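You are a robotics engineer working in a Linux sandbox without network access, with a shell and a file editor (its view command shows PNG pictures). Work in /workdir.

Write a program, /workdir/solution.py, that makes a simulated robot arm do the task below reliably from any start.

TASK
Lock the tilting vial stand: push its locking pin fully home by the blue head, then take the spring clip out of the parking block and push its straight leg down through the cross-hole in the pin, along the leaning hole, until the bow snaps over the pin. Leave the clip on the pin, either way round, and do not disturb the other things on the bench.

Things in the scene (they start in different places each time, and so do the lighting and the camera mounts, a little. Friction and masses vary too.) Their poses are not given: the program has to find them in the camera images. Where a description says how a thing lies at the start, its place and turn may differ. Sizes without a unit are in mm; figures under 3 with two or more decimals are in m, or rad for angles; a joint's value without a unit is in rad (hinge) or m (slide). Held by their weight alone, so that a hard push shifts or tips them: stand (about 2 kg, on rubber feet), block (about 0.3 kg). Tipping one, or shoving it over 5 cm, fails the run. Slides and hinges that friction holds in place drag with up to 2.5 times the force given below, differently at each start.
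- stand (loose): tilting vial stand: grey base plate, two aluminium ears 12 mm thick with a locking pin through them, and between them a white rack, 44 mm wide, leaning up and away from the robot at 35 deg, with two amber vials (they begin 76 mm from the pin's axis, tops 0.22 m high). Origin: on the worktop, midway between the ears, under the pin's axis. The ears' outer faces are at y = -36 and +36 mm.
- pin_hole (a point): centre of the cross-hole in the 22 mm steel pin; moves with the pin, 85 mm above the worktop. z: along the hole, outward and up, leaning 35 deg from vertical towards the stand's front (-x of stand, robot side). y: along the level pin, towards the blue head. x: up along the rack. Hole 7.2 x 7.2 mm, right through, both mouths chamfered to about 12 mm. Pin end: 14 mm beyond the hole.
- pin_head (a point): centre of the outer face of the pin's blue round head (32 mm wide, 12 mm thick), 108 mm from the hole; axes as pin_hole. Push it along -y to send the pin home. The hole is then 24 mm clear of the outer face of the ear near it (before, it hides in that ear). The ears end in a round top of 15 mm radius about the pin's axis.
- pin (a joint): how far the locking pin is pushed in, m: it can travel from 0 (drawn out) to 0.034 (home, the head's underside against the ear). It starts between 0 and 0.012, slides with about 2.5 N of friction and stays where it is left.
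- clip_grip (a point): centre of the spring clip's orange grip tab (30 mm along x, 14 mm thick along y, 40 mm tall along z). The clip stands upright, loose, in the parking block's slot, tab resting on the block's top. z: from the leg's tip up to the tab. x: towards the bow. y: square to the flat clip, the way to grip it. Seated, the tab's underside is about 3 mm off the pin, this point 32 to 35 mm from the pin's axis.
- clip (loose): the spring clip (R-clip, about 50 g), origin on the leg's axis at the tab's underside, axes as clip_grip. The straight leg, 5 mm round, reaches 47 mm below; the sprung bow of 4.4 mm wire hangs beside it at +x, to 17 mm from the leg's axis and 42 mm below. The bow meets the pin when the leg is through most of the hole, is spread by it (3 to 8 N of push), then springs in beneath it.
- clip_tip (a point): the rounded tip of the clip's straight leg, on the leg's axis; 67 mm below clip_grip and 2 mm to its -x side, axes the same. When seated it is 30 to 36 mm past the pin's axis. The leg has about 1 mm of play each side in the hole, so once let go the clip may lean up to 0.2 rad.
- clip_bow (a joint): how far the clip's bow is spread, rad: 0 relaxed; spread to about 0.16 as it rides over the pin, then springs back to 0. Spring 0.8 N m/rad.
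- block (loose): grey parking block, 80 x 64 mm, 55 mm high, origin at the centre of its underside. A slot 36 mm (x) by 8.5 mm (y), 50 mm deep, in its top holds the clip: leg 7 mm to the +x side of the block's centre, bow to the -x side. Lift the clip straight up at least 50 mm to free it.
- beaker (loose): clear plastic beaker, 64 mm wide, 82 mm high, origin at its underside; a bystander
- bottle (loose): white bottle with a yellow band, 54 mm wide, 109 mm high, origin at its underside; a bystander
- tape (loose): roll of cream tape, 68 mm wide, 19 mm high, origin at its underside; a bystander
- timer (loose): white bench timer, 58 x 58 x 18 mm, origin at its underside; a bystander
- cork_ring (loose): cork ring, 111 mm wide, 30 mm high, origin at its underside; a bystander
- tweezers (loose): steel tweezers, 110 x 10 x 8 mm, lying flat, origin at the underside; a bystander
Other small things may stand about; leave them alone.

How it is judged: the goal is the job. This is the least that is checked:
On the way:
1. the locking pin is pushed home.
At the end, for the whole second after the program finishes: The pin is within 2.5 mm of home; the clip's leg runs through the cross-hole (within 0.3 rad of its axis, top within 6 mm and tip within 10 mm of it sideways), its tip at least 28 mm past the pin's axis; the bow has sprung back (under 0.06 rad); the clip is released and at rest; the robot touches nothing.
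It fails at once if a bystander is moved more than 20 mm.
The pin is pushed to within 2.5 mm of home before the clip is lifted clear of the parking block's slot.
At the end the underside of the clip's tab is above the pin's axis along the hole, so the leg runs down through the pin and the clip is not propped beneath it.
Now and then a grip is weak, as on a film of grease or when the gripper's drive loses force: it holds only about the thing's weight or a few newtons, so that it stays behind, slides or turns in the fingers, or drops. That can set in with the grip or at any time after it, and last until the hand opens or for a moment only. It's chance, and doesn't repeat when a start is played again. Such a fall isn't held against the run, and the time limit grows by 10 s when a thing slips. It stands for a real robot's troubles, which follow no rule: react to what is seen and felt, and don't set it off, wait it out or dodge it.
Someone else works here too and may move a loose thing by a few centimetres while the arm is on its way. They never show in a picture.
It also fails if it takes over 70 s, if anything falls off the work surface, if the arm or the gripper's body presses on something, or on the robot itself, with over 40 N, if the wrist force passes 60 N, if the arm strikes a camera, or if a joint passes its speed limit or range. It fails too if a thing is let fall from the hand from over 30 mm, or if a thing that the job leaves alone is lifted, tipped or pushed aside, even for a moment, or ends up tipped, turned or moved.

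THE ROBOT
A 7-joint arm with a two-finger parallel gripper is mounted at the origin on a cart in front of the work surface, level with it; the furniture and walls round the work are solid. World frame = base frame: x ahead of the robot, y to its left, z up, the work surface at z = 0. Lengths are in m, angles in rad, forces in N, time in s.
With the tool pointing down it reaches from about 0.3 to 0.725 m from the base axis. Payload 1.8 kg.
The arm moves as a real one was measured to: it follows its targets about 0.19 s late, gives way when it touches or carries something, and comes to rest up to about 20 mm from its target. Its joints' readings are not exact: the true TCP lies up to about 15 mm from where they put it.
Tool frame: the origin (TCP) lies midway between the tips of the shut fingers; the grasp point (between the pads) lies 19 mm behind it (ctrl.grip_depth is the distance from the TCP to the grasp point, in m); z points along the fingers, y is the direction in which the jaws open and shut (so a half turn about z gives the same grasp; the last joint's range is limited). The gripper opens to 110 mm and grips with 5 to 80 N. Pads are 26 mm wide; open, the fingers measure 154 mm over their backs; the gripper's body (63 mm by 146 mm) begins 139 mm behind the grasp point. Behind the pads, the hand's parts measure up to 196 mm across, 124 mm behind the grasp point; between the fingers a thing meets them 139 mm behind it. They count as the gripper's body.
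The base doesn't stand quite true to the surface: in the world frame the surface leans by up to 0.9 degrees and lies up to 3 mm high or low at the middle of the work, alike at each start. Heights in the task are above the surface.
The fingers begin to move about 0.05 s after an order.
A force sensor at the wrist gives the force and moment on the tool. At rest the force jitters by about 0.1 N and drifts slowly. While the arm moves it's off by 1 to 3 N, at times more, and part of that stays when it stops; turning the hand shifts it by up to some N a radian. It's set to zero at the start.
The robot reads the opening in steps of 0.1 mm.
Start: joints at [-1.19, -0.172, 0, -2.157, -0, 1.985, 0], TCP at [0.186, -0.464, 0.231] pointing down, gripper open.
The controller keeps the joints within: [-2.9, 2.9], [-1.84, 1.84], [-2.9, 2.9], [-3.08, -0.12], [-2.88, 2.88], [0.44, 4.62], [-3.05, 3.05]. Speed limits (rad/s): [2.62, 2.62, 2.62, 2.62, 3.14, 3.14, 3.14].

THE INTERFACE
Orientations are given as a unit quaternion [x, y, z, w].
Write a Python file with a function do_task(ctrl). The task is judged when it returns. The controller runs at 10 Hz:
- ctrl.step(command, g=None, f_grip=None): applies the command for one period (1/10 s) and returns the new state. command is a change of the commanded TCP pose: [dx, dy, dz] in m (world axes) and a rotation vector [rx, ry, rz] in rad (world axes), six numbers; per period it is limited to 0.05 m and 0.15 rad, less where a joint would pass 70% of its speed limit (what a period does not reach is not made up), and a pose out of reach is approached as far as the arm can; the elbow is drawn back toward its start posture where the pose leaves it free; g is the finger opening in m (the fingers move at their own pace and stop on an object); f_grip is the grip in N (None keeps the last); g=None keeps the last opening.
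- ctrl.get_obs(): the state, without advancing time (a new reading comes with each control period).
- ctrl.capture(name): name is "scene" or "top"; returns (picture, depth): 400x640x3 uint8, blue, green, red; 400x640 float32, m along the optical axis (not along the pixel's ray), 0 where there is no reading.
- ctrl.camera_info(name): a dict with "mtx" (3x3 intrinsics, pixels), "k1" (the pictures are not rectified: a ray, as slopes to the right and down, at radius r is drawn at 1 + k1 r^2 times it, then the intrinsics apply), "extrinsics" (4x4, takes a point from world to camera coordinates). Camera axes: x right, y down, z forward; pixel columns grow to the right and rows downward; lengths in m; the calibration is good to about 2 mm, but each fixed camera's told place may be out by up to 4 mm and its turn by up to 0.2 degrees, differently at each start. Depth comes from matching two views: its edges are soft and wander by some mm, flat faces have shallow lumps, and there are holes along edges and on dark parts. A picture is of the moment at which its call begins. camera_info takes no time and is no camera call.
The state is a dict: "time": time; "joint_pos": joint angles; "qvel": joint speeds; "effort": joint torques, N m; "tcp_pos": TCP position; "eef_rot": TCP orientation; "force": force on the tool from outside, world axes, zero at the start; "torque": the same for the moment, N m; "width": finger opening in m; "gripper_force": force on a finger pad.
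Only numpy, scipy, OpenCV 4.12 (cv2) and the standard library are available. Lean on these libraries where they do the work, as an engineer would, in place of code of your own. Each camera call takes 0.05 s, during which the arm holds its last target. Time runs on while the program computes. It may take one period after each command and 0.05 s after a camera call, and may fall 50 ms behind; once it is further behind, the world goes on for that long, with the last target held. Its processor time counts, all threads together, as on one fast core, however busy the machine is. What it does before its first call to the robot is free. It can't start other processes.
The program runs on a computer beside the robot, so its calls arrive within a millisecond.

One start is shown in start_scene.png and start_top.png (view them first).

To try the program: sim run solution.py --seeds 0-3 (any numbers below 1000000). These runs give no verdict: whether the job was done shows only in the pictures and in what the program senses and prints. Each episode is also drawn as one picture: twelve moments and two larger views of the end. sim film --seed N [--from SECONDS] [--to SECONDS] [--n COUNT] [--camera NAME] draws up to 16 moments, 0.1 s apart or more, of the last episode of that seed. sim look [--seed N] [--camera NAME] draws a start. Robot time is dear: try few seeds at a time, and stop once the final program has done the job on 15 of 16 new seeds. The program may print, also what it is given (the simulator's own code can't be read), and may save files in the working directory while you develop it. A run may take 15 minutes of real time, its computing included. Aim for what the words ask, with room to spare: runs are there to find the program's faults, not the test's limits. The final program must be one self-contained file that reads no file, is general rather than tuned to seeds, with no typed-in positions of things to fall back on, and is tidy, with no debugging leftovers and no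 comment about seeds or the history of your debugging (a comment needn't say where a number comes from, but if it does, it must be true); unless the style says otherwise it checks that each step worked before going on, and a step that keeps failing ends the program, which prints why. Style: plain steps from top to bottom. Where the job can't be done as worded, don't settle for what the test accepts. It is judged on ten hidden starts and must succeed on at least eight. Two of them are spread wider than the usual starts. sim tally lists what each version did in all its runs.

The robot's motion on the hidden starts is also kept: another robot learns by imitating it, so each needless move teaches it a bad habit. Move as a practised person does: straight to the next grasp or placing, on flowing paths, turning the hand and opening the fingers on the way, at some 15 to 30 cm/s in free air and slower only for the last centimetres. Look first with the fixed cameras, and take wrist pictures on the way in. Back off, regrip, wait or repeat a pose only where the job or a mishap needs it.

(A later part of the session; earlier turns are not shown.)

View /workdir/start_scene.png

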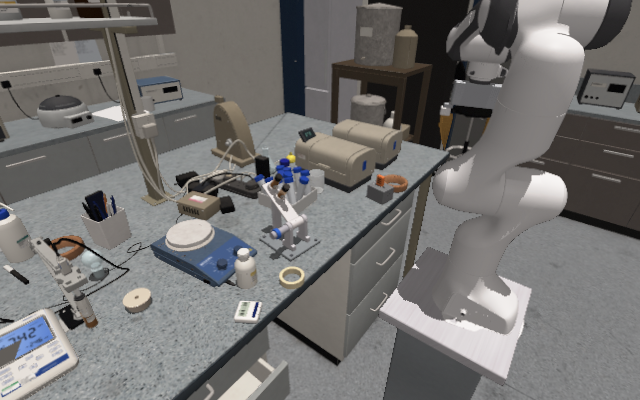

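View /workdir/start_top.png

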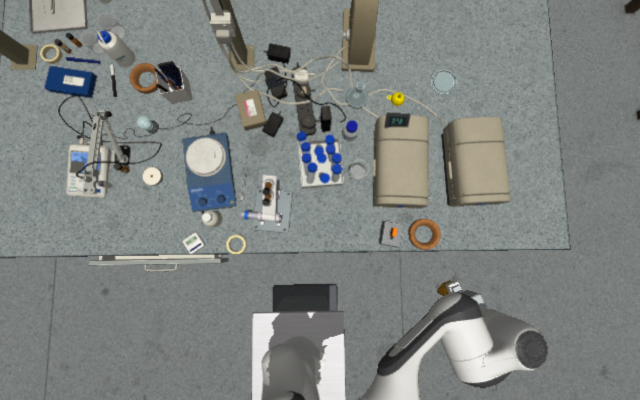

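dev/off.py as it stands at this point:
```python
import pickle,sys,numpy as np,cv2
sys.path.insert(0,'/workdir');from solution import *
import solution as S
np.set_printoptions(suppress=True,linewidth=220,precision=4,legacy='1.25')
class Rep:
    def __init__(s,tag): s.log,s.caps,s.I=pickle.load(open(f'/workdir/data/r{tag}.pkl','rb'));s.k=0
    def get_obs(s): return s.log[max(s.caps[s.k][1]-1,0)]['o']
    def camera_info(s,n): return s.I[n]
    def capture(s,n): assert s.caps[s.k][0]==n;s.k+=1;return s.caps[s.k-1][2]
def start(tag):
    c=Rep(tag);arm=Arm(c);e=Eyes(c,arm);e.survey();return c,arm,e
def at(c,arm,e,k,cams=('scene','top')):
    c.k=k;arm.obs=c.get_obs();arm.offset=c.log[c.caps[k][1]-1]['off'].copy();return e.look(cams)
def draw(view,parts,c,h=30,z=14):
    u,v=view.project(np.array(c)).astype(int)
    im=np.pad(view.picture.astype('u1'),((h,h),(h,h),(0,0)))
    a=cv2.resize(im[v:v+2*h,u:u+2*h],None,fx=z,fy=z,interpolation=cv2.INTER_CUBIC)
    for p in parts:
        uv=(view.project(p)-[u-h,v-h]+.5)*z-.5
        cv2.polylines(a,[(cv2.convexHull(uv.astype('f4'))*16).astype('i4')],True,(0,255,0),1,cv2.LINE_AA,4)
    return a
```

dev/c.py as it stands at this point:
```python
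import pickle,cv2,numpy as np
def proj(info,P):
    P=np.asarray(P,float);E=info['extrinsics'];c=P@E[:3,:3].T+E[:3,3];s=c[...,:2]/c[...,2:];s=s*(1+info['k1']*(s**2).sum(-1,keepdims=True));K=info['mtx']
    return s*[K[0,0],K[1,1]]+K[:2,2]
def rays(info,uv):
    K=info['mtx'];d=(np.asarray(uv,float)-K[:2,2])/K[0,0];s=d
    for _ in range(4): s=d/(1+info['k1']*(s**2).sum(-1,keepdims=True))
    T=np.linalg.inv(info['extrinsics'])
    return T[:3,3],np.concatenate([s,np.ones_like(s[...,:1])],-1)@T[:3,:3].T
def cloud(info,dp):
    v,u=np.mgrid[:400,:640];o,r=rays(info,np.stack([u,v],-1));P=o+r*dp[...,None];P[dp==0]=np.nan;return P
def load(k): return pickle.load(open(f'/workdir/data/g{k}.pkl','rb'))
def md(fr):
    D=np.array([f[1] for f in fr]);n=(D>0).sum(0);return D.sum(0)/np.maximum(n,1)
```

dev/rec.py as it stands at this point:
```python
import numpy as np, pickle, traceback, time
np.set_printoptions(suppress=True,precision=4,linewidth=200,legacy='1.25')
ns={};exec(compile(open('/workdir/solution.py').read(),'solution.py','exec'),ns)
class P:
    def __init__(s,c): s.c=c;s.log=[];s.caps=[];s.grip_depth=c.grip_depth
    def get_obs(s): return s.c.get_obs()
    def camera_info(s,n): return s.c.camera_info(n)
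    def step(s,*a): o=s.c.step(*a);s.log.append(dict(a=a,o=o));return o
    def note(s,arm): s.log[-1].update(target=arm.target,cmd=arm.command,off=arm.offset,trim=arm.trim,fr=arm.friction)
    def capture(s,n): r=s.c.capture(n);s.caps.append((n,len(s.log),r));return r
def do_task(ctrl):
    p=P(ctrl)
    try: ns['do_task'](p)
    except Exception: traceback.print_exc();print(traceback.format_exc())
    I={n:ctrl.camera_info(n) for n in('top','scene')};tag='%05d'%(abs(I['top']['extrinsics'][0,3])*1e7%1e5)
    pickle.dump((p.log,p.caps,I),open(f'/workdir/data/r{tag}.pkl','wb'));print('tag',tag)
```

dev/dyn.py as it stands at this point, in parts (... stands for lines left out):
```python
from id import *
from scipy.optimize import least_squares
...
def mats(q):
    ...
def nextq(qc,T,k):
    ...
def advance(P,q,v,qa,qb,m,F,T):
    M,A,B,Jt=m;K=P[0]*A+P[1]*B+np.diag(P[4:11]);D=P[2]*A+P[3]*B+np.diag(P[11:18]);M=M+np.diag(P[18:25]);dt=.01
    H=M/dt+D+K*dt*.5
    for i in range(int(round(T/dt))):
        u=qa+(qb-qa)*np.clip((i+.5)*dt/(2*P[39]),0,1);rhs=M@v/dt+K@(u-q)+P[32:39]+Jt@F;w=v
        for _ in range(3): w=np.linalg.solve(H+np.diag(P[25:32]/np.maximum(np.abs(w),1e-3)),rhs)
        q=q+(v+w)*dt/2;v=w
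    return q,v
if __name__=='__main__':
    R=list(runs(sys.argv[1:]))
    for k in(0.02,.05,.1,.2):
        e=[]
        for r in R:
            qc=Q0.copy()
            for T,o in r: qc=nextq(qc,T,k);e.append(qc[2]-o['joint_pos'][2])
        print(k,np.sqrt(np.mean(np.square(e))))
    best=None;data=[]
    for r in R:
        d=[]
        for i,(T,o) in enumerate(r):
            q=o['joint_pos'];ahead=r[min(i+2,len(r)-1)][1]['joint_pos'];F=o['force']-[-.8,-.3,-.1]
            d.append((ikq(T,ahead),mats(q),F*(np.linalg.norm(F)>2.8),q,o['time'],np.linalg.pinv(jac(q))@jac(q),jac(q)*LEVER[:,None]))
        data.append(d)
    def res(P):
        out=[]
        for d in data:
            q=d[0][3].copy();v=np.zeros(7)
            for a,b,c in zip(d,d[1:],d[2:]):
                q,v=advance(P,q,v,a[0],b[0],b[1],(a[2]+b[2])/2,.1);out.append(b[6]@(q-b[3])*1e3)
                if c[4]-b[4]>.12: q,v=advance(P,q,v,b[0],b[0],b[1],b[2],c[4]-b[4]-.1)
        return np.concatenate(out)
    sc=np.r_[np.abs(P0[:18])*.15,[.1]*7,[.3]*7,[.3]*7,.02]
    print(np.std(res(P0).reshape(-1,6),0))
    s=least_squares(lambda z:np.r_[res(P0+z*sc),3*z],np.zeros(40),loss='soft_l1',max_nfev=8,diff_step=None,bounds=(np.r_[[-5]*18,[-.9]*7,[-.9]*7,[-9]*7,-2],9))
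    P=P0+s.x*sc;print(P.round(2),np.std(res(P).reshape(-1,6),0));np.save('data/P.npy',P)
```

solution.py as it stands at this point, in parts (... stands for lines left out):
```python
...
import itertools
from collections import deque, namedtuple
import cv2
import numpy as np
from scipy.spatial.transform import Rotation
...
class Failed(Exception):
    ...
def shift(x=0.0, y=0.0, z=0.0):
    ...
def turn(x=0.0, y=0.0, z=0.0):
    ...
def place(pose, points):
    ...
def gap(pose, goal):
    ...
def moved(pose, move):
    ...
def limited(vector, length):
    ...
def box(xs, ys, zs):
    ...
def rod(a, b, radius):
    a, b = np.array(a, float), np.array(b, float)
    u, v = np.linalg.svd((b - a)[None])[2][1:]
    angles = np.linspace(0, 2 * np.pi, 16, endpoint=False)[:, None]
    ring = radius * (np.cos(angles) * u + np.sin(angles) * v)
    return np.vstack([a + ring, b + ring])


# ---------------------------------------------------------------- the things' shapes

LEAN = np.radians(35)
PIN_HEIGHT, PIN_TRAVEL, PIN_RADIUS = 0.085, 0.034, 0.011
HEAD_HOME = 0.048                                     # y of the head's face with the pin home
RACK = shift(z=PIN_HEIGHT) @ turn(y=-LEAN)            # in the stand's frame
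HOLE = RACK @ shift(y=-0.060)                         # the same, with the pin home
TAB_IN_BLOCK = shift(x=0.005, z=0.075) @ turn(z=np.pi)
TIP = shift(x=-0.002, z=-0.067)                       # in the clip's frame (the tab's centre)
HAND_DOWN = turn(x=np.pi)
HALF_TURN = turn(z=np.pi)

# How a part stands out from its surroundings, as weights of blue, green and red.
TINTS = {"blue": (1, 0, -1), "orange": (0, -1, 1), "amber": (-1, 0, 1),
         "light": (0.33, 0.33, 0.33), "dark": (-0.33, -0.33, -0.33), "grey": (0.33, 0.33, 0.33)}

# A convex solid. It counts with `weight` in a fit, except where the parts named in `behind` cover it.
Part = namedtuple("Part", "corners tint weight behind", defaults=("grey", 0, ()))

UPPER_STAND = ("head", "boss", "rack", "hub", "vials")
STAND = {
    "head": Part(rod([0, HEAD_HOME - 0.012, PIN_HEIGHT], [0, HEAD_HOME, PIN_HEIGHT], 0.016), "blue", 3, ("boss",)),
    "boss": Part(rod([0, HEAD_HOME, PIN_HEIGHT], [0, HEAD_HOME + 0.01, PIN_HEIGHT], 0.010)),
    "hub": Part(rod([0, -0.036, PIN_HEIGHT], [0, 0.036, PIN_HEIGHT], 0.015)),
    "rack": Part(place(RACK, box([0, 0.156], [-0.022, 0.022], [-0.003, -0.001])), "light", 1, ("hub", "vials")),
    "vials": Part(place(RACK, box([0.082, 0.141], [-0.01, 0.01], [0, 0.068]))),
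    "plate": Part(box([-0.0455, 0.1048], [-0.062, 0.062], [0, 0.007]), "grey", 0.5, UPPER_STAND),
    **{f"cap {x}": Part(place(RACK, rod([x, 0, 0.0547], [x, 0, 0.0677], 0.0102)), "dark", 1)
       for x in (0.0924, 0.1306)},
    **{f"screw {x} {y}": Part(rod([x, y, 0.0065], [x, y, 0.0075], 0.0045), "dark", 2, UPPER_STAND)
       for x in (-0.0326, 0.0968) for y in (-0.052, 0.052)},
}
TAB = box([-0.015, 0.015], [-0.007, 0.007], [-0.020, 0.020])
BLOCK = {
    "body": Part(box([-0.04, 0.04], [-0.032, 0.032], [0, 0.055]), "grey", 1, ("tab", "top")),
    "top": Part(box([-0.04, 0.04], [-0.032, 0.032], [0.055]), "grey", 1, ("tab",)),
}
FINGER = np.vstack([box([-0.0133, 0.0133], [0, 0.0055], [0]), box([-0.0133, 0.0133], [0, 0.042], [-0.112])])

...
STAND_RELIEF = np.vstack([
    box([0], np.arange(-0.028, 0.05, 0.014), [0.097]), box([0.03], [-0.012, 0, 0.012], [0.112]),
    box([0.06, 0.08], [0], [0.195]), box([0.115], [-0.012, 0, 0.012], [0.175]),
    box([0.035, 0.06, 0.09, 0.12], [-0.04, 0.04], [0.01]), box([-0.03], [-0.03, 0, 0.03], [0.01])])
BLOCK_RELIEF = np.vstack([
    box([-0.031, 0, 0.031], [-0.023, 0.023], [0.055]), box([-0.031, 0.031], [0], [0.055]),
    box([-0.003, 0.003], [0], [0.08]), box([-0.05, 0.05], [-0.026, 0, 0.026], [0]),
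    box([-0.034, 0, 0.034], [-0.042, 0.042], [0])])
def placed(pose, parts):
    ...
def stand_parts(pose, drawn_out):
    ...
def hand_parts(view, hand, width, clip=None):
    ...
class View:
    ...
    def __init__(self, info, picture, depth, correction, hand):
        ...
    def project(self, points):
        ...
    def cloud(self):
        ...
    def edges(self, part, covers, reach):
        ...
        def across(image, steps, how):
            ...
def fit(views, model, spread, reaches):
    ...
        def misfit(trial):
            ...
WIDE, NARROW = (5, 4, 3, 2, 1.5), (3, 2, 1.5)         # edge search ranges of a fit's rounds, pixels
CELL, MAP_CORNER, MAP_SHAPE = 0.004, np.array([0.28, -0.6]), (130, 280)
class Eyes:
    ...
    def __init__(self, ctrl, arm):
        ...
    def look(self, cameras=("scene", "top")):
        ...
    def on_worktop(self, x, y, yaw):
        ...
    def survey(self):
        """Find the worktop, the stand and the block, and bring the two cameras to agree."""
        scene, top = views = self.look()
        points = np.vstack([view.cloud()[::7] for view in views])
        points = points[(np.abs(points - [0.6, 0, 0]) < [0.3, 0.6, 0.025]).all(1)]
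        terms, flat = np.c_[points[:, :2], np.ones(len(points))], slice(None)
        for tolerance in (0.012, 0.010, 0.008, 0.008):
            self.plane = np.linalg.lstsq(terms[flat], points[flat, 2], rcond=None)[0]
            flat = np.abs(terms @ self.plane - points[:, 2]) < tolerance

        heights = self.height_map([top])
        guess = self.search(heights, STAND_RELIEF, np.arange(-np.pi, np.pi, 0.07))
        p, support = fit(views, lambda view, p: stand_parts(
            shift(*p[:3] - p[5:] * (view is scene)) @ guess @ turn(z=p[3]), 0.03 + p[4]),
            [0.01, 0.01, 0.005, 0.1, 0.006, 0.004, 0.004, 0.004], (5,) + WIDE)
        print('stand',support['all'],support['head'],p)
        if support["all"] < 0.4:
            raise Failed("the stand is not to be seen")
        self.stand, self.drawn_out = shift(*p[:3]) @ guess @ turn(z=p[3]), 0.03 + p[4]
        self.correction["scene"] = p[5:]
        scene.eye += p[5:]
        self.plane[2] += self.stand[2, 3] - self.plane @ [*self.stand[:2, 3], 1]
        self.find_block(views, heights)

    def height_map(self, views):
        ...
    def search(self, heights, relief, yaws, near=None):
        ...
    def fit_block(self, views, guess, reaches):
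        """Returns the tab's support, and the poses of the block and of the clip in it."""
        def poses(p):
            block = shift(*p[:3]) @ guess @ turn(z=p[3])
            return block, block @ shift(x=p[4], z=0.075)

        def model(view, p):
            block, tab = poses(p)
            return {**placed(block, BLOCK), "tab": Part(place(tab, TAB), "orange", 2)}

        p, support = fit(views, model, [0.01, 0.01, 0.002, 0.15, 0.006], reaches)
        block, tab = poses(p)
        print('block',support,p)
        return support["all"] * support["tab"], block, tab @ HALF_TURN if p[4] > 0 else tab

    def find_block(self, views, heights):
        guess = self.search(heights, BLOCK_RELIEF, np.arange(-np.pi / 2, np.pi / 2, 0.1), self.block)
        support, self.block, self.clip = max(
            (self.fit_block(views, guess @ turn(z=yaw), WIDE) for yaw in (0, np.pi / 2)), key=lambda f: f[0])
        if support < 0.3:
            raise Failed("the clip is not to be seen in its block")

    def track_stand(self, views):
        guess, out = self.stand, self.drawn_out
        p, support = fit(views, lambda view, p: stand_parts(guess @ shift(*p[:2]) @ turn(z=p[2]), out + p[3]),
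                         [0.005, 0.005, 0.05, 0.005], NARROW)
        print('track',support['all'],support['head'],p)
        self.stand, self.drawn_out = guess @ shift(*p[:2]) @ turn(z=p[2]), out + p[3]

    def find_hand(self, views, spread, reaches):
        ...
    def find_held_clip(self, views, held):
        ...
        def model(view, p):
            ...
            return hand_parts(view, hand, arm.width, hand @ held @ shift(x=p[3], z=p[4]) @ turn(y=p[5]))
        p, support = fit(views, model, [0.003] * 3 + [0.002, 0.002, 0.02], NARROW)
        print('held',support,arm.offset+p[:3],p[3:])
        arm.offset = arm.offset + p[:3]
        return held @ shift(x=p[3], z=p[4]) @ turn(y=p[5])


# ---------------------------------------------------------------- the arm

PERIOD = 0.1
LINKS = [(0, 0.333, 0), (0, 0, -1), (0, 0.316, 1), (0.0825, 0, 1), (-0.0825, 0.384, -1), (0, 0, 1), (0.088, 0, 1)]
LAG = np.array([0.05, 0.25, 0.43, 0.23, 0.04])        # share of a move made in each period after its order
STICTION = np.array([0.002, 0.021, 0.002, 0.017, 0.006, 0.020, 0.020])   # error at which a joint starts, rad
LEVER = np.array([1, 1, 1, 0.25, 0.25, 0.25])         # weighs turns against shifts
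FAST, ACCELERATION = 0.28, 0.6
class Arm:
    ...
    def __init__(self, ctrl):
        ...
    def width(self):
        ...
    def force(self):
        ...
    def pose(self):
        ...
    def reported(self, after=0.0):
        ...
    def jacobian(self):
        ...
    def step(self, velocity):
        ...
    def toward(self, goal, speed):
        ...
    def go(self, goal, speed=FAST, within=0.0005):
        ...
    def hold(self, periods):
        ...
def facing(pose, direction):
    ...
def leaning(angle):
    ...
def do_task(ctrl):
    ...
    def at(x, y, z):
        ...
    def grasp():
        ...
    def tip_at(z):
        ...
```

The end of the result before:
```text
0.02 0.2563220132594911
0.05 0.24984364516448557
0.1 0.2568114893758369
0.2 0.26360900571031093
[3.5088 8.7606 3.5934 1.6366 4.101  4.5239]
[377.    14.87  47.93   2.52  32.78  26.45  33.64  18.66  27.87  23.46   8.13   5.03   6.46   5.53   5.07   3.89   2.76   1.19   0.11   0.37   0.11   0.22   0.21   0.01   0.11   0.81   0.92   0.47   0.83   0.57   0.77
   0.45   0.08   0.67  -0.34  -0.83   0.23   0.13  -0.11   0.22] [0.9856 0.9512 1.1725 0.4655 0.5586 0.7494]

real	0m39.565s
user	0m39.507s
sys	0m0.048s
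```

```bash
cd /workdir; cat > dev/tune.py <<'E'
from dyn import *
import multiprocessing as mp
PF=np.load('data/P.npy')
class Mock:
    def __init__(s,seed):
        r=np.random.default_rng(seed);s.P=PF.copy();s.P[25:32]*=r.uniform(.75,1.25,7);s.P[32:39]+=r.normal(0,.2,7)*PF[25:32];s.q=Q0.copy();s.qc=Q0.copy();s.v=np.zeros(7);s.T=fk(Q0,L);s.t=0;s.log=[]
    def get_obs(s):
        T=fk(s.q,L);return dict(joint_pos=s.q,qvel=s.v,tcp_pos=T[:3,3],eef_rot=Rotation.from_matrix(T[:3,:3]).as_quat(),force=np.zeros(3),width=0,time=s.t)
    def step(s,d,g,f):
        s.T=moved(s.T,d);J=jac(s.qc);n=s.qc+(np.eye(7)-np.linalg.pinv(J)@J)[2]*-.08*s.qc[2]
        for _ in range(2): n=n+np.linalg.pinv(J)@gap(fk(n,L),s.T)
        s.q,s.v=advance(s.P,s.q,s.v,s.qc,n,mats(s.q),np.zeros(3),.1);s.qc=n;s.t+=.1;return s.get_obs()
    def wait(s): s.q,s.v=advance(s.P,s.q,s.v,s.qc,s.qc,mats(s.q),np.zeros(3),.1);s.t+=.1
KQ=np.diag(PF[4:11]);FR=PF[25:32]
class A2(Arm):
    def step(self,velocity):
        G,Ge,ki,fs,gate,lag,clipe,tail,b0,kp=self.H
        self.velocity=velocity;J,now=self.jacobian(),self.reported();inv=np.linalg.pinv(J)
        Jf=J[:3]+np.cross(J[3:].T,-L*now[:3,2]).T;K=377*Jf.T@Jf+15*J[3:].T@J[3:]+KQ
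        w=np.exp(-.5*((np.arange(6)-lag)/1.)**2);w/=w.sum()
        if len(self.history)<6: self.history=deque([self.target]*6,6);self.trim=PF[32:39]*-b0
        e=inv@(w@[gap(now,p) for p in self.history])
        sp=np.linalg.norm(gap(self.history[-1],self.history[0])*LEVER)/.5;g=1/(1+(sp/gate)**2)
        e=limited(e,clipe)*g
        self.friction=np.clip(self.friction+G*inv@velocity*PERIOD+Ge*e,-1,1)
        self.trim=self.trim+ki*K@e
        self.target=moved(self.target,velocity*PERIOD);self.history.appendleft(self.target)
        order=gap(self.command,moved(self.target,J@(np.linalg.solve(K,fs*FR*self.friction+self.trim)+kp*e)))
        self.command=moved(self.command,order);self.obs=self.ctrl.step(order,None,None)
    def toward(self,goal,speed):
        way=gap(self.target,goal)*LEVER;d=np.linalg.norm(way);ch=ACCELERATION*PERIOD
        pace=min(speed,np.sqrt(1.2*ACCELERATION*d),.02+d/self.H[7]);v=self.velocity*LEVER
        v=v+limited(limited(way/PERIOD,pace)-v,ch);self.step(v/LEVER);return np.linalg.norm(way-v*PERIOD)
def trial(H,seed,show=False):
    r=np.random.default_rng(seed+99);c=Mock(seed);a=A2(c);a.H=H;E=[]
    x=r.uniform(.44,.6);St=shift(x,r.uniform(0,.12))@turn(z=r.uniform(-.25,.25));lean=np.radians(np.interp(x,[.38,.47],[10,25]))
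    at=lambda x,y,z:St@shift(x,y,.085+z)@leaning(lean)
    def look(): c.wait();a.obs=c.get_obs()
    def err(G,ax,w): E.append(w*(np.linalg.inv(G)@a.pose)[:3,3][ax]*1e3);show and print(E[-1].round(1).tolist(),end='')
    a.go(at(-.05,0,.08),within=.06);a.go(at(-.02,.115,.05),within=.015);look();a.go(at(0,.115,-.007),.15,.008)
    while a.toward(at(0,.064,-.007),.04)>.001: err(at(0,0,-.007),[0,2],.3)
    show and print()
    a.go(at(-.02,.09,.05),.15,.02);a.go(at(-.04,-.02,.08),within=.04)
    Gr=shift(r.uniform(.41,.52),r.uniform(-.3,-.15),.07)@turn(z=r.uniform(-.6,.6))@leaning(lean-LEAN)
    a.go(shift(z=.05)@Gr,within=.012);look();Gr=shift(*r.normal(0,.002,3))@Gr;a.go(Gr,.12);a.hold(1)
    for _ in range(4): a.hold(1);err(Gr,[0,1,2],.6)
    show and print()
    a.go(shift(z=.07)@Gr,.15,.015)
    Hh=St@HOLE;tip=lambda z:Hh@shift(z=z+.06)@turn(y=LEAN)@leaning(lean)
    a.go(tip(.06),within=.015);a.go(tip(.035),.08,.004);look();Hh=shift(*r.normal(0,.002,3))@Hh
    while a.toward(tip(-.03),.025)>.001:
        z=(np.linalg.inv(Hh)@a.pose)[2,3]-.06
        if z<.022: err(Hh,[0,1],1.5 if z>.005 else .5)
    show and print()
    return np.sqrt(np.mean(np.concatenate(E)**2)),c.t
def cost(H):
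    r=np.array([trial(H,s) for s in range(6)]);return r[:,0].mean()+.08*(r[:,1].mean()-14)
if __name__=='__main__':
    m=np.array([150,30,.25,.8,.05,2.3,.008,.3,1,.2]);sd=np.array([.7,.8,.4,.2,.5,.12,.5,.3,.01,.8]);r=np.random.default_rng(0)
    with mp.Pool(4) as p:
        for it in range(10):
            Hs=m*np.exp(r.normal(size=(24,10))*sd);C=np.array(p.map(cost,Hs));i=np.argsort(C)[:6];lg=np.log(Hs[i]);m=np.exp(lg.mean(0));sd=.6*sd+.4*lg.std(0);print(C[i].round(2),m,flush=True)
    for s in(10,11,12):print(trial(m,s,True))
E
time OMP_NUM_THREADS=1 python3 dev/tune.py
```

```text
[1.47 1.51 1.52 1.53 1.54 1.55] [118.6564  18.9196   0.2667   0.8254   0.0597   2.301    0.0101   0.3254   0.9997   0.211 ]
[1.44 1.46 1.46 1.52 1.53 1.53] [123.532   14.3828   0.3698   0.8171   0.0608   2.1786   0.0109   0.3164   1.0031   0.2934]
[1.41 1.41 1.41 1.46 1.47 1.48] [124.2156  17.929    0.4341   0.7518   0.0507   2.0475   0.0109   0.3038   1.0066   0.4155]
[1.34 1.34 1.38 1.41 1.42 1.43] [136.1034  15.1394   0.395    0.7701   0.0535   1.9977   0.0108   0.3054   1.0014   0.3989]
[1.38 1.38 1.39 1.39 1.41 1.42] [148.15    14.4508   0.3507   0.763    0.0533   1.8628   0.0113   0.3158   1.0046   0.806 ]
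[1.38 1.38 1.39 1.39 1.4  1.4 ] [150.9522  11.295    0.3953   0.7589   0.0533   1.9161   0.0099   0.33     1.008    0.6358]
[1.37 1.38 1.39 1.39 1.39 1.4 ] [163.4834  12.033    0.4386   0.7783   0.0585   1.8087   0.0104   0.3205   1.0071   0.5166]
[1.29 1.37 1.37 1.37 1.37 1.38] [127.7096  11.2514   0.4714   0.7696   0.0517   1.8462   0.009    0.3096   1.0101   0.5466]
[1.34 1.36 1.36 1.36 1.36 1.36] [115.1411  11.5486   0.4464   0.7976   0.0561   1.8907   0.0102   0.311    1.0109   0.633 ]
[1.27 1.31 1.33 1.33 1.34 1.34] [96.3628 13.1879  0.4362  0.7983  0.0566  1.8603  0.0106  0.3083  1.0094  0.6565]
[-1.1, -3.1][-1.3, -1.5][-1.0, -0.6][-0.6, -0.4][0.0, -0.5][0.4, -0.6][0.5, -0.6][0.4, -0.6][0.3, -0.4][0.1, -0.3][-0.0, -0.2][-0.0, -0.1]
[-0.7, -0.1, 0.9][-0.6, -0.1, 1.1][-0.4, -0.1, 1.1][-0.3, -0.2, 1.1]
[2.9, 0.6][2.6, 0.2][2.1, -0.2][1.5, -0.5][1.0, -0.5][0.6, -0.4][0.1, -0.1][0.1, -0.0][0.1, -0.0][0.1, -0.0][0.1, -0.1][0.1, -0.1][0.1, -0.1][0.1, -0.1][0.0, -0.1][0.0, -0.1][0.0, -0.0][0.0, -0.0]
(0.8186500680680185, 14.699999999999964)
[-0.4, -3.9][-0.5, -1.7][-0.5, -0.5][-0.2, -0.2][0.2, -0.1][0.6, -0.1][0.7, 0.1][0.6, 0.3][0.4, 0.4][0.3, 0.4][0.2, 0.3][0.2, 0.1]
[-0.6, -1.7, 0.5][-0.4, -1.3, 0.7][-0.4, -0.8, 0.6][-0.4, -0.3, 0.6]
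[5.4, 4.0][5.5, 3.3][5.0, 2.3][4.0, 1.2][2.7, 0.3][1.7, -0.1][0.4, 0.0][0.4, 0.1][0.5, 0.2][0.6, 0.2][0.5, 0.0][0.4, -0.1][0.3, -0.2][0.2, -0.3][0.1, -0.3][0.1, -0.2][0.1, -0.2][0.1, -0.3]
(1.5535168223038536, 14.499999999999964)
[-0.3, -4.2][-0.6, -2.3][-0.6, -1.3][-0.2, -0.9][0.3, -0.8][0.5, -0.9][0.5, -1.0][0.2, -0.9][-0.1, -0.8][-0.2, -0.7][-0.2, -0.6][-0.1, -0.6]
[-0.7, 0.3, 0.6][-0.5, 0.1, 1.0][-0.4, -0.2, 0.9][-0.2, -0.4, 0.9]
[0.3, -1.1][0.2, -1.0][0.8, -1.0][1.6, -1.1][2.6, -1.2][3.3, -1.2][1.2, -0.5][1.2, -0.5][1.0, -0.5][0.8, -0.5][0.6, -0.4][0.6, -0.3][0.6, -0.3][0.7, -0.2][0.7, -0.1][0.6, -0.1][0.4, -0.2]
(1.0171390972651055, 13.599999999999968)

real	2m2.998s
user	8m1.964s
sys	0m0.139s
```

```bash
cd /workdir; cat > dev/o2.py <<'E'
from off import *
from c import load
import builtins
S.print=lambda *a:None
c,arm,e=start('39109')
def head(y0,y1,r,half):
    h=rod([0,y0,PIN_HEIGHT],[0,y1,PIN_HEIGHT],r);return h[h[:,2]>PIN_HEIGHT-.001] if half else h
for k in(6,14,16,20):
    V=at(c,arm,e,k);e.drawn_out=0.002;e.track_stand(V);e.track_stand(V)
    for half in(0,1):
      for vs in([V[0]],[V[1]],V):
        p,s=fit(vs,lambda v,p:placed(e.stand,{'head':Part(head(.036+p[0],.048+p[1],.016+p[2],half),'blue',3,('boss',)),'boss':STAND['boss']}),[.003]*3,NARROW);print(p*1e3,round(s['all'],2),end=' ')
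      print(k,half)
class G:
    def __init__(s,k): s.d=load(k)
    def get_obs(s): return s.d['obs']
    def camera_info(s,n): return s.d[n+'_info']
    def capture(s,n): return s.d[n][0]
out=[]
for k in range(12):
    c=G(k);arm=Arm(c);e=Eyes(c,arm);e.survey();V=e.look();B=e.on_worktop(*e.block[:2,3],np.arctan2(e.block[1,0],e.block[0,0]))
    def m(v,p):
        b=shift(*p[:3])@B@turn(z=p[3])
        return placed(b,{'body':Part(box([-.04,.04],[-.032,.032],[0,.055]),'grey',1,('tab','top')),'top':Part(box([-.04,.04],[-.032,.032],[.055+p[9]]),'grey',1,('tab',)),
          'tab':Part(box([.005+p[4]-.015-p[5],.005+p[4]+.015+p[5]],[-.007-p[6],.007+p[6]],[.055+p[7],.095+p[8]]),'orange',2)})
    p,s=fit(V,m,[.003,.003,.003,.05,.003]+[.002]*5,(3,3,2,1.5));print(k,(p*1e3).round(1),np.degrees(np.arctan2(e.clip[1,0],e.clip[0,0])).round(1),round(e.drawn_out*1e3,1));out.append(p)
print(np.median(out,0)*1e3)
E
python3 dev/o2.py
```

```text
[ 5.0869  1.5052 -0.4169] 0.77 [ 4.4383 -0.8571 -0.1069] 0.37 [ 5.1418  1.0243 -0.2754] 1.0 6 0
[ 4.6146  0.5863 -0.7834] 0.57 [ 2.774  -0.8273  0.1246] 0.4 [ 3.5518 -0.479  -1.5088] 0.93 6 1
[ 4.8518  1.2066 -0.4185] 0.73 [ 3.7888 -0.9861 -0.2079] 0.4 [ 4.7545  1.2526 -0.4228] 0.92 14 0
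[ 4.343   0.5347 -0.7825] 0.63 [ 2.3963 -0.896   0.0067] 0.4 [ 3.1805 -0.2819 -1.5535] 0.91 14 1
[ 4.7728  1.2052 -0.4236] 0.77 [ 3.9021 -1.0458 -0.1817] 0.4 [ 4.6994  1.0644 -0.3902] 0.92 16 0
[ 4.1592  0.503  -0.8657] 0.63 [ 2.4631 -0.9115 -0.0326] 0.4 [ 3.3793 -0.6063 -1.3684] 0.91 16 1
[ 4.7938  1.1818 -0.3974] 0.73 [ 3.5615 -0.8932 -0.2841] 0.4 [ 4.6337  1.2896 -0.4427] 0.92 20 0
[ 4.3     0.4664 -0.845 ] 0.63 [ 2.4996 -0.9076 -0.0801] 0.4 [ 3.3422 -0.5598 -1.4535] 0.91 20 1
0 [ 0.5 -0.4 -3.3 -0.6  1.4 -1.3 -0.9  0.2 -0.7 -0.7] 167.1 37.4
1 [ 0.4 -0.7 -5.  -1.1  1.3 -0.2 -0.9  0.7  0.  -0.8] -158.3 29.8
2 [ 0.3 -0.2 -5.6  7.   0.2 -0.6 -0.2  1.1 -0.3 -1.2] 165.5 31.3
3 [ 0.1 -0.2 -3.7  0.8  0.5 -1.  -0.5  0.9 -0.  -0.8] 173.6 35.3
4 [  0.2  -0.6  -1.1 -14.6  -0.2   0.4  -1.2   0.9  -1.1  -1. ] -143.7 34.4
5 [ 0.  -0.2 -2.8  0.4 -0.1 -1.  -1.4  0.1 -0.4 -1.3] 160.6 28.1
6 [ 0.1 -0.6 -4.4 -5.2 -0.8 -0.1 -0.7  0.2  0.2 -1. ] -150.3 34.1
7 [-0.3 -0.2 -3.6 -5.3  0.1 -0.3 -0.1  0.9 -0.5 -0.6] -150.7 33.4
8 [-0.3 -0.4 -3.7  3.2  0.1 -0.1 -0.5  0.7 -0.5 -1.1] -151.2 36.4
9 [ 0.2 -0.7 -3.7 -1.1  0.6 -0.7 -1.4  0.8  0.  -0.8] 166.5 34.9
10 [-0.1 -0.3 -3.   5.7  0.1 -0.7 -0.4  0.9 -0.2 -0.8] 166.8 30.8
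11 [ 0.  -0.3 -2.6 14.6 -0.4 -1.  -0.5  0.9 -0.9 -1.3] 172.5 29.4
[ 0.0991 -0.3529 -3.63   -0.1278  0.1029 -0.6266 -0.6304  0.8165 -0.3529 -0.9157]
```

```bash
cd /workdir; python3 - <<'E'
s=open('solution.py').read()
s=s.replace('''Part(rod([0, HEAD_HOME - 0.012, PIN_HEIGHT], [0, HEAD_HOME, PIN_HEIGHT], 0.016), "blue", 3, ("boss",))''','''Part(rod([0, 0.0407, PIN_HEIGHT], [0, 0.0492, PIN_HEIGHT], 0.0156), "blue", 3, ("boss",))''')
s=s.replace('TAB = box([-0.015, 0.015], [-0.007, 0.007], [-0.020, 0.020])','TAB = box([-0.0144, 0.0144], [-0.0064, 0.0064], [-0.0193, 0.0196])')
s=s.replace('[-0.032, 0.032], [0.055]), "grey"','[-0.032, 0.032], [0.054]), "grey"').replace('[0.01, 0.01, 0.002, 0.15, 0.006]','[0.01, 0.01, 0.004, 0.15, 0.006]').replace('0.03 + p[4]','0.028 + p[4]')
a=s.index('    def track_stand');b=s.index('# ---------------------------------------------------------------- the arm')
s=s[:a]+'''    def fit_stand(self, views, guess, reaches):
        """Returns the support, the stand's pose and how far its pin is drawn out."""
        def pose(p):
            return guess @ shift(*p[:2]) @ turn(z=p[2])

        p, support = fit(views, lambda view, p: stand_parts(pose(p), self.drawn_out + p[3]),
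                         [0.008, 0.008, 0.08, 0.006], reaches)
        print('track',round(support['all'],2),round(support['head'],2),p[:3]*1e3,round((self.drawn_out + p[3])*1e3,1))
        return support["all"], pose(p), self.drawn_out + p[3]

    def track_stand(self, views):
        """Look at the stand again; it may have been moved."""
        found = self.fit_stand(views, self.stand, NARROW)
        if found[0] < 0.6 or np.linalg.norm(gap(self.stand, found[1])[:3]) > 0.004:
            yaws = np.arctan2(self.stand[1, 0], self.stand[0, 0]) + np.arange(-0.49, 0.5, 0.07)
            guess = self.search(self.height_map(views), STAND_RELIEF, yaws, self.stand)
            found = max(found, self.fit_stand(views, guess, (5,) + WIDE), key=lambda f: f[0])
        if found[0] < 0.4:
            raise Failed("the stand is not to be seen")
        _, self.stand, self.drawn_out = found

    def track_block(self, views):
        """Look at the block again; it may have been moved."""
        support, _, clip = self.fit_block(views, self.block, NARROW)
        if support < 0.3 or np.linalg.norm(gap(self.clip, clip)[:3]) > 0.004:
            self.find_block(views, self.height_map(views))

    def find_hand(self, views, spread, reaches):
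        arm = self.arm
        p, support = fit(views, lambda view, p: hand_parts(view, shift(*arm.offset + p) @ view.hand, arm.width),
                         [spread] * 3, reaches)
        print('hand',round(support['all'],2),(arm.offset+p)*1e3)
        arm.offset = arm.offset + p

    def find_held_clip(self, views, held):
        arm = self.arm
        def model(view, p):
            hand = shift(*arm.offset + p[:3]) @ view.hand
            return hand_parts(view, hand, arm.width, hand @ held @ shift(x=p[3], z=p[4]) @ turn(y=p[5]))
        p, support = fit(views, model, [0.002] * 3 + [0.002, 0.002, 0.01], NARROW)
        print('held',round(support['all'],2),round(support['tab'],2),(arm.offset+p[:3])*1e3,p[3:]*1e3)
        arm.offset = arm.offset + p[:3]
        return held @ shift(x=p[3], z=p[4]) @ turn(y=p[5])


# ---------------------------------------------------------------- the arm

PERIOD = 0.1
LINKS = [(0, 0.333, 0), (0, 0, -1), (0, 0.316, 1), (0.0825, 0, 1), (-0.0825, 0.384, -1), (0, 0, 1), (0.088, 0, 1)]
# The arm's response, fitted to recorded moves: springs on the joints and on the flange's pose,
# each joint's dry friction and steady load, and the weights of past targets in the present pose.
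JOINT_SPRINGS, SHIFT_SPRING, TURN_SPRING = np.diag([33, 26, 34, 19, 28, 23, 8]), 377, 15
JOINT_FRICTION = np.array([0.63, 0.72, 0.37, 0.65, 0.44, 0.60, 0.35])
JOINT_LOAD = np.array([-0.08, -0.67, 0.34, 0.83, -0.23, -0.13, 0.11])
LAG = np.array([0.07, 0.27, 0.40, 0.22, 0.04, 0.0])
LEVER = np.array([1, 1, 1, 0.25, 0.25, 0.25])         # weighs turns against shifts
FAST, ACCELERATION = 0.28, 0.6


class Arm:
    """Moves the hand along smooth paths and makes up for the joints' friction."""

    def __init__(self, ctrl):
        self.ctrl, self.obs = ctrl, ctrl.get_obs()
        self.offset = np.zeros(3)                     # the TCP as the cameras see it, less its reading
        self.target = self.command = self.reported()
        self.history = deque([self.target] * len(LAG), len(LAG))
        self.velocity = np.zeros(6)
        self.friction, self.trim = np.zeros(7), JOINT_LOAD.copy()
        self.opening = self.grip = None
        self.tare = np.zeros(3)

    @property
    def width(self):
        return self.obs["width"]

    @property
    def force(self):
        return self.obs["force"] - self.tare

    @property
    def pose(self):
        return shift(*self.offset) @ self.reported()

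    def reported(self, after=0.0):
        pose = shift(*self.obs["tcp_pos"]) @ turn(*Rotation.from_quat(self.obs["eef_rot"]).as_rotvec())
        return moved(pose, self.mechanics()[0] @ self.obs["qvel"] * after) if after else pose

    def mechanics(self):
        """The TCP's Jacobian and the joints' stiffness matrix."""
        frames = [np.eye(4)]
        for (a, d, twist), angle in zip(LINKS, self.obs["joint_pos"]):
            frames.append(frames[-1] @ turn(x=twist * np.pi / 2) @ shift(x=a, z=d) @ turn(z=angle))
        axes, origins = np.array(frames)[1:, :3, 2], np.array(frames)[1:, :3, 3]
        flange = np.cross(axes, place(frames[-1], [0, 0, 0.107]) - origins)
        stiffness = JOINT_SPRINGS + SHIFT_SPRING * flange @ flange.T + TURN_SPRING * axes @ axes.T
        return np.c_[np.cross(axes, self.obs["tcp_pos"] - origins), axes].T, stiffness

    def step(self, velocity, yielding=None):
        """Advance the target by one period. Along `yielding` the arm is left to act as a spring."""
        (jacobian, stiffness), now = self.mechanics(), self.reported()
        inverse = np.linalg.pinv(jacobian)
        error = LAG @ [gap(now, past) for past in self.history]
        if yielding is not None:
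            error[:3] -= yielding * (error[:3] @ yielding)
        speed = np.linalg.norm(gap(self.history[-1], self.history[0]) * LEVER) / (5 * PERIOD)
        error = limited(inverse @ error, 0.01) / (1 + (speed / 0.055) ** 2)
        self.friction = np.clip(self.friction + 120 * inverse @ velocity * PERIOD + 12 * error, -1, 1)
        self.trim = np.clip(self.trim + 0.42 * stiffness @ error, -5, 5)
        lead = np.linalg.solve(stiffness, JOINT_FRICTION * self.friction + self.trim) + 0.6 * error

        self.velocity, self.target = velocity, moved(self.target, velocity * PERIOD)
        self.history.appendleft(self.target)
        order = gap(self.command, moved(self.target, jacobian @ lead))
        order = np.r_[limited(order[:3], 0.05), limited(order[3:], 0.15)]
        self.command = moved(self.command, order)
        self.obs = self.ctrl.step(order, self.opening, self.grip)
        self.ctrl.note(self)

    def toward(self, goal, speed, yielding=None):
        """One period of a straight move that brakes to end at the goal. Returns the way left."""
        way = gap(self.target, shift(*-self.offset) @ goal) * LEVER
        distance = np.linalg.norm(way)
        pace = min(speed, np.sqrt(1.2 * ACCELERATION * distance), 0.02 + distance / 0.31)
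        velocity = self.velocity * LEVER
        velocity = velocity + limited(limited(way / PERIOD, pace) - velocity, ACCELERATION * PERIOD)
        self.step(velocity / LEVER, yielding)
        return np.linalg.norm(way - velocity * PERIOD)

    def go(self, goal, speed=FAST, within=0.0005):
        """Move to the goal; with a wide `within` the hand flows on into the next move."""
        while self.toward(goal, speed) > within:
            pass

    def hold(self, periods):
        for _ in range(periods):
            self.step(np.zeros(6))

    def ease_off(self):
        """Stop pressing: make the present pose the target."""
        self.target, self.velocity = self.reported(), np.zeros(6)
        self.history.extend([self.target] * len(LAG))


# ---------------------------------------------------------------- the job

def facing(pose, direction):
    """The pose or its half turn about z, whichever has x nearer to the direction."""
    return pose if pose[:3, 0] @ direction > 0 else pose @ HALF_TURN


def leaning(angle):
    """The hand pointing down, its wrist leaning back along -x."""
    return turn(y=-angle) @ HAND_DOWN


def lean_at(stand):
    """How far the wrist may lean towards the robot at the stand before the elbow folds up."""
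    return np.radians(np.interp(np.linalg.norm((stand @ HOLE)[:2, 3]), [0.38, 0.47], [10, 25]))


def push_pin(arm, eyes):
    def at(x, y, z):
        return eyes.stand @ shift(x, y, PIN_HEIGHT + z) @ leaning(lean_at(eyes.stand))

    home, low = HEAD_HOME + 0.016, -0.006
    arm.opening = 0.0
    arm.go(at(-0.05, 0, 0.08), within=0.06)
    arm.go(at(-0.02, home + eyes.drawn_out + 0.02, 0.05), within=0.015)
    views = eyes.look()
    eyes.track_stand(views)
    eyes.find_hand(views, 0.008, WIDE)
    arm.go(at(0, home + eyes.drawn_out + 0.018, low), 0.15, within=0.006)
    eyes.find_hand(eyes.look(), 0.003, NARROW)
    arm.tare, along, drag = arm.obs["force"], eyes.stand[:3, 1], [2.0]
    while True:
        left = (arm.pose[:3, 3] - at(0, home, low)[:3, 3]) @ along
        force = arm.force @ along
        print('push',(np.linalg.inv(eyes.stand)@arm.pose)[:3,3]*1e3,arm.force@eyes.stand[:3,:3])
        if 0.005 < left < eyes.drawn_out - 0.005:
            drag.append(force)
        if force > 10 or left < 0.005 and force > np.median(drag) + 2.5:
            break
        if arm.toward(at(0, home - 0.03, low), 0.04 if left > 0.012 else 0.02, along) < 0.001:
            break
    arm.ease_off()
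    arm.go(at(-0.025, home + 0.015, 0.05), within=0.03)
    arm.go(at(-0.045, -0.05, 0.065), within=0.06)
    eyes.drawn_out = 0.002
    eyes.track_stand(eyes.look())


def take_clip(arm, eyes):
    def grasp():
        return facing(eyes.clip, [1, 0, 0]) @ leaning(lean_at(eyes.stand) - LEAN) @ shift(z=0.003)

    arm.opening = 0.05
    arm.go(shift(z=0.05) @ grasp(), within=0.012)
    views = eyes.look(["scene"])
    eyes.track_block(views)
    eyes.find_hand(views, 0.004, WIDE)
    arm.go(grasp(), 0.12)
    arm.hold(1)
    arm.opening, arm.grip = 0.0, 50
    arm.hold(2)
    held = np.linalg.inv(arm.pose) @ eyes.clip
    arm.hold(1)
    print('grip',arm.width, arm.obs['gripper_force'],arm.force,held[:3,3]*1e3)
    held = shift(held[0, 3], 0, held[2, 3]) @ facing(HAND_DOWN @ turn(y=np.arctan2(held[0, 2], -held[2, 2])), held[:3, 0])
    arm.go(shift(z=0.08) @ arm.pose, 0.2, 0.02)
    return eyes.find_held_clip(eyes.look(["scene"]), held)


def insert_clip(arm, eyes, held):
    def hand_for(x, y, z):
        tip = facing(eyes.stand @ HOLE @ shift(x, y, z), (arm.pose @ held)[:3, 0])
        return tip @ np.linalg.inv(held @ TIP)

    for height, speed, within in ((0.055, FAST, 0.012), (0.026, 0.08, 0.004)):
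        arm.go(hand_for(0, 0, height), speed, within)
        views = eyes.look()
        eyes.track_stand(views)
        held = eyes.find_held_clip(views, held)
    hole, aim = eyes.stand @ HOLE, np.zeros(2)
    arm.tare = arm.obs["force"]
    for _ in range(20):
        tip = (np.linalg.inv(hole) @ arm.pose @ held @ TIP)[:3, 3]
        print('ali',tip*1e3,arm.force@hole[:3,:3])
        if np.linalg.norm(tip[:2]) < 0.0015 and tip[2] < 0.024:
            break
        arm.toward(hand_for(0, 0, 0.015), 0.025)
    for _ in range(60):
        tip = (np.linalg.inv(hole) @ arm.pose @ held @ TIP)[:3, 3]
        force = arm.force @ hole[:3, :3]
        print('ins',tip*1e3,force,aim*1e3)
        if force[2] > (6 if tip[2] > 0.003 else 14):
            break
        aim = np.clip(aim + 0.0002 * (force[:2] - np.clip(force[:2], -0.7, 0.7)), -0.004, 0.004)
        depth = (np.linalg.inv(hole) @ shift(*arm.offset) @ arm.target @ held @ TIP)[2, 3]
        arm.toward(hand_for(*aim, depth - 0.004), 0.025 if tip[2] > 0.003 else 0.035, hole[:3, 2])
    arm.ease_off()
    eyes.find_held_clip(eyes.look(), held)
    if tip[2] > -0.02: return
    arm.opening = 0.034
    arm.hold(2)
    arm.go(arm.pose @ shift(z=-0.07), 0.15)
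    eyes.track_stand(eyes.look())


def do_task(ctrl):
    arm = Arm(ctrl)
    eyes = Eyes(ctrl, arm)
    eyes.survey()
    push_pin(arm, eyes)
    insert_clip(arm, eyes, take_clip(arm, eyes))
'''
s=s.replace("print('block',support,p)","print('block',round(support['all'],2),round(support['tab'],2),p*1e3)")
open('solution.py','w').write(s)
E
sed -i 's/precision=4/precision=1/' dev/rec.py; sim run dev/rec.py --seeds 0-1
```

```text
seed 0: ran (18.38 s, 0.18 s of it while the program computed)
  peaks (forces smoothed over 0.04 s; joint_speed as a share of its limit): {'wrist_N': 15.0, 'joint_speed': 0.33}
  printed:
    stand 0.8369747899159664 0.8974358974358975 [-0.  -0.   0.  -0.1 -0.   0.   0.   0. ]
    block 0.83 1.0 [  2.7  -1.7  -5.2 -49.3   5.9]
    block 0.59 0.56 [  3.2  -8.7  -4.6 -58.7  13.8]
    track 0.83 0.92 [-0.   0.   0.1] 24.9
    hand 0.8 [-0.2 -2.2 -4.1]
    hand 0.81 [-0.2 -3.5 -4. ]
    push [-11.5  97.8  95.4] [0. 0. 0.]
    push [ -6.5 101.   82.2] [-0.5  1.3 -0. ]
    push [ -5.1 101.6  80.4] [-0.1  1.9  0.1]
    push [-3.7 98.6 80.9] [-0.1  1.   0.1]
    push [-1.9 95.3 82.7] [-0.6  0.2  0.8]
    push [-0.3 92.5 84.4] [-0.3  0.8  0.6]
    push [ 0.4 89.1 84.7] [0.1 0.8 0.9]
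    push [ 0.5 87.3 84.3] [-0.6  3.5  1.9]
    push [ 0.5 87.  84.3] [-0.9  3.9  1.9]
    push [ 0.5 85.2 84.3] [-1.   3.6  1.8]
    push [ 0.6 81.8 84.3] [-0.8  3.8  2.2]
    push [ 0.7 77.7 84.2] [-1.5  4.2  2.9]
    push [ 0.7 73.3 84.1] [-1.9  3.7  3.2]
    push [ 0.7 69.1 84.1] [-2.   3.9  3.6]
    push [ 0.8 65.4 84. ] [-1.6  3.9  4.1]
    push [ 0.8 62.7 84. ] [-2.1  3.9  4.2]
    push [ 0.8 62.7 84. ] [-2.   4.4  4.1]
    push [ 0.8 62.5 84. ] [-2.4  5.8  4.4]
    push [ 0.8 62.4 83.9] [-2.8  6.9  4.7]
    track 0.86 1.0 [-0.1 -0.1  2.6] 0.6
    block 0.58 0.97 [  0.5   0.8   0.2 -24.1   5.1]
    hand 0.88 [ 3.8  0.5 -7. ]
    grip 0.01176 49.934398597324616 [-0.1  0.3  0.6] [ 0.1 -2.8 -4.7]
    held 0.96 1.0 [ 3.6  1.1 -8.3] [-1.  -1.3  0.1]
    track 0.84 0.9 [-0.   0.  -0.1] 0.5
    held 0.8 0.95 [ 1.5  2.3 -7.1] [0.4 1.7 0.3]
    track 0.84 0.9 [ 0.  0. -0.] 0.5
    held 0.83 0.97 [ 0.6  2.8 -6.7] [-0.5  1.   0. ]
    ali [-3.1 -4.5 47.7] [0. 0. 0.]
    ali [-5.4 -3.  35.7] [-0.5  0.5 -0.5]
    ali [-6.4 -2.9 32.8] [-0.3  0.3 -0. ]
    ali [-6.2 -2.8 30.9] [-0.2  0.2 -0.2]
    ali [-5.6 -2.6 29.1] [-0.4 -0.1  0. ]
    ali [-5.1 -2.3 27. ] [-0.3  0.2  0.4]
    ali [-5.  -2.1 24.5] [-0.3  0.2  0.4]
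    ali [-5.3 -1.8 21.7] [-0.1 -0.3  0.2]
    ali [-5.8 -1.5 19.3] [ 0.2  0.  -0.3]
    ali [-5.8 -1.2 17.8] [-0.3  0.2 -0.1]
    ali [-4.9 -1.  17.2] [-0.5 -0.1 -0.1]
    ali [-3.8 -0.7 16.9] [-0.4  0.  -0.2]
    ali [-2.6 -0.4 16.8] [-0.5  0.3  0.2]
    ali [-1.8 -0.1 16.6] [-0.2  0.1  0.1]
    ali [-1.2  0.2 16.4] [-0.1  0.1 -0.1]
    ins [-1.2  0.2 16.4] [-0.1  0.1 -0.1] [0. 0.]
    ins [-0.8  0.3 16. ] [-0.2  0.1  0.1] [0. 0.]
    ins [-0.2  0.3 15.4] [-0.6 -0.1  0.1] [0. 0.]
    ins [ 0.6  0.3 14.2] [-0.2  0.1  0.8] [0. 0.]
    ins [ 1.1  0.3 12.2] [-0.   0.2  0.5] [0. 0.]
    ins [1.2 0.5 9.8] [-0.2  0.2  0.3] [0. 0.]
    ins [1.  0.7 7.1] [-0.2  0.  -0. ] [0. 0.]
    ins [0.9 0.7 4.5] [-0.2 -0.4 -0. ] [0. 0.]
    ins [0.9 0.5 1.8] [-0.2  0.2  0.2] [0. 0.]
    ins [ 0.8  0.2 -0.8] [-0.3  0.1 -0.4] [0. 0.]
    ins [ 0.7 -0.  -3.6] [-0.2  0.2  0.2] [0. 0.]
    ins [ 0.4 -0.2 -6.5] [-0.   0.1  0.4] [0. 0.]
    ins [ 0.2 -0.2 -9.6] [-0.6 -0.3 -0. ] [0. 0.]
    ins [  0.2  -0.2 -12.7] [-0.7  0.2  0.9] [0. 0.]
    ins [  0.2  -0.2 -15.7] [-0.6  0.5  2.3] [-0.  0.]
    ins [  0.2  -0.2 -18.5] [-0.5  0.3  1.9] [-0.  0.]
    ins [  0.2  -0.1 -21.5] [-0.4  0.2  1.3] [-0.  0.]
    ins [  0.1  -0.  -24.8] [-0.4 -0.3  1. ] [-0.  0.]
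    ins [  0.1   0.1 -28.4] [-0.2  0.1  0.4] [-0.  0.]
    ins [  0.2   0.2 -32.1] [-0.1 -0.5 -0.4] [-0.  0.]
    ins [  0.3   0.2 -35.8] [ 0.1 -0.  -0.4] [-0.  0.]
    ins [  0.3   0.2 -39.2] [ 0.2  0.4 -0.2] [-0.  0.]
    ins [  0.4   0.3 -41.8] [-2.2  0.9 17.6] [-0.  0.]
    held 0.82 1.0 [-0.8  1.3 -7.1] [-0.2  0.5 -0.1]
    track 0.87 0.9 [-0.   0.  -0.5] 0.5
    tag 39109
seed 1: ran (18.64 s, 0.14 s of it while the program computed)
  peaks (forces smoothed over 0.04 s; joint_speed as a share of its limit): {'wrist_N': 18.0, 'joint_speed': 0.33}
  printed:
    stand 0.8034782608695652 1.0 [ 0.  -0.   0.  -0.1  0.  -0.   0.  -0. ]
    block 0.65 0.91 [  3.9   0.8  -3.9 123.5   3.5]
    block 0.47 0.51 [   2.     5.7    0.2 -160.     3.9]
    track 0.81 1.0 [-0.  0.  0.] 32.6
    hand 0.79 [-5.7  1.8 -6.5]
    hand 0.7 [-5.6  0.6 -6.2]
    push [-12.9 110.1  94. ] [0. 0. 0.]
    push [ -6.5 112.7  80.9] [ 0.8  0.5 -0.3]
    push [ -4.6 111.3  79.4] [ 0.8  0.9 -0.1]
    push [ -3.1 106.9  79.8] [ 0.3  0.6 -0.1]
    push [ -1.5 102.3  80.5] [0.1 0.3 0.1]
    push [-0.2 97.8 81. ] [-0.8  1.7  0.3]
    push [ 0.3 97.5 81.2] [-1.1  2.2  1.4]
    push [ 0.4 97.  81.2] [-2.2  4.6  1.9]
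    push [ 0.4 96.8 81.1] [-2.6  4.9  2.5]
    push [ 0.4 95.3 81.2] [-2.   5.1  2.1]
    push [ 0.4 92.  81.3] [-1.6  5.1  2.4]
    push [ 0.4 87.7 81.3] [-1.6  5.1  1.8]
    push [ 0.5 83.1 81.4] [-1.9  5.4  1.7]
    push [ 0.5 78.6 81.4] [-1.4  4.9  1.7]
    push [ 0.5 74.3 81.4] [-1.8  5.1  1.6]
    push [ 0.6 70.2 81.4] [-1.6  4.5  2.1]
    push [ 0.6 66.5 81.4] [-1.4  5.   2. ]
    push [ 0.6 63.7 81.4] [-1.5  5.   2.1]
    push [ 0.6 63.2 81.4] [-1.7  5.5  1.8]
    push [ 0.6 63.  81.5] [-1.5  6.8  1.8]
    push [ 0.6 62.9 81.4] [-1.8  7.5  2.1]
    push [ 0.6 62.8 81.4] [-1.9  7.9  2.4]
    track 0.8 0.94 [ 0.2 -0.  -1. ] -0.6
    block 0.63 0.97 [  1.9  -0.2  -0.8 -26.1   4.6]
    hand 0.77 [  0.3   6.7 -10.5]
    grip 0.011655 49.99750362592522 [0.2 0.1 3.3] [ 1.  -3.8 -3. ]
    held 0.73 0.82 [  1.2   8.  -11.7] [-1.1 -0.8 -0. ]
    track 0.8 1.0 [-0.  -0.   0.4] -0.6
    held 0.73 0.86 [ -3.2   7.7 -11.2] [-0.4  1.7  0.5]
    track 0.79 1.0 [ 0.  -0.1  1. ] -0.6
    held 0.82 0.85 [ -4.4   7.8 -10.5] [-1.1  0.5  0.4]
    ali [-3.7  0.8 46.9] [0. 0. 0.]
    ali [-6.8  3.  33.7] [-0.7  0.5 -0.2]
    ali [-7.4  3.2 30.7] [-0.8 -0.1 -0.4]
    ali [-6.1  2.7 29.1] [-0.9 -0.3 -0.4]
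    ali [-3.9  2.1 28. ] [-1.5 -0.5  0.3]
    ali [-1.7  1.5 26.3] [-1.  -0.2  0.3]
    ali [-0.3  1.1 23.8] [-0.9 -0.3 -0.2]
    ins [-0.3  1.1 23.8] [-0.9 -0.3 -0.2] [0. 0.]
    ins [ 0.1  0.8 20.7] [-0.5 -0.5  0.1] [-0.  0.]
    ins [-0.3  0.6 17.4] [-1.1 -0.3 -0.6] [-0.  0.]
    ins [-0.8  0.2 14.5] [-1.1 -0.1 -0.2] [-0.1  0. ]
    ins [-0.8 -0.1 12. ] [-0.8 -0.5  0.2] [-0.2  0. ]
    ins [-0.5 -0.2  9.6] [-0.9 -0.2  0.1] [-0.2  0. ]
    ins [-0.1 -0.   7.2] [-0.8 -0.2  0.4] [-0.3  0. ]
    ins [0.1 0.2 4.8] [-1.  -0.1  0.4] [-0.3  0. ]
    ins [0.  0.3 2.3] [-1.3  0.  -0.2] [-0.3  0. ]
    ins [-0.2  0.3 -0.2] [-0.9  0.   0.1] [-0.5  0. ]
    ins [-0.3  0.1 -2.8] [-0.8 -0.   0.2] [-0.5  0. ]
    ins [-0.4 -0.1 -5.7] [-0.9 -0.5  0.3] [-0.5  0. ]
    ins [-0.5 -0.2 -8.9] [-0.7 -0.1  0.2] [-0.6  0. ]
    ins [ -1.8   0.  -12.2] [-1.9 -0.3  0.8] [-0.6  0. ]
    ins [ -1.7  -0.  -15.2] [-1.4 -0.4  2.1] [-0.8  0. ]
    ins [ -1.7  -0.  -17.9] [-1.6 -0.5  2.1] [-0.9  0. ]
    ins [ -1.7   0.  -20.8] [-1.7 -0.3  1.2] [-1.1  0. ]
    ins [ -1.7   0.1 -24.1] [-1.8 -0.6  0.6] [-1.3  0. ]
    ins [ -1.6   0.1 -27.8] [-1.1 -0.5  0.3] [-1.6  0. ]
    ins [ -1.6   0.2 -31.8] [-1.5 -0.1 -0.4] [-1.6  0. ]
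    ins [ -1.    0.  -35.7] [-1.4 -0.3 -0.1] [-1.8  0. ]
    ins [ -0.3  -0.2 -39.1] [-1.1  0.2 -0.2] [-1.9  0. ]
    ins [ -1.    0.3 -41.3] [-3.1  0.5 11.6] [-2.  0.]
    ins [ -1.    0.3 -41.3] [-3.2  0.4 11.9] [-2.5  0. ]
    ins [ -1.    0.4 -41.3] [-3.5  0.2 12.3] [-3.  0.]
    ins [ -1.    0.4 -41.4] [-3.8  0.2 15.6] [-3.5  0. ]
    held 0.86 1.0 [ -5.2   7.  -10.3] [-1.   0.1  0.3]
    track 0.8 1.0 [-0.  -0.   0.1] -0.6
    tag 19554
seed 0 drawn, picture: /workdir/pics/film_16_0.png
seed 1 drawn, picture: /workdir/pics/film_16_1.png
2 run
```

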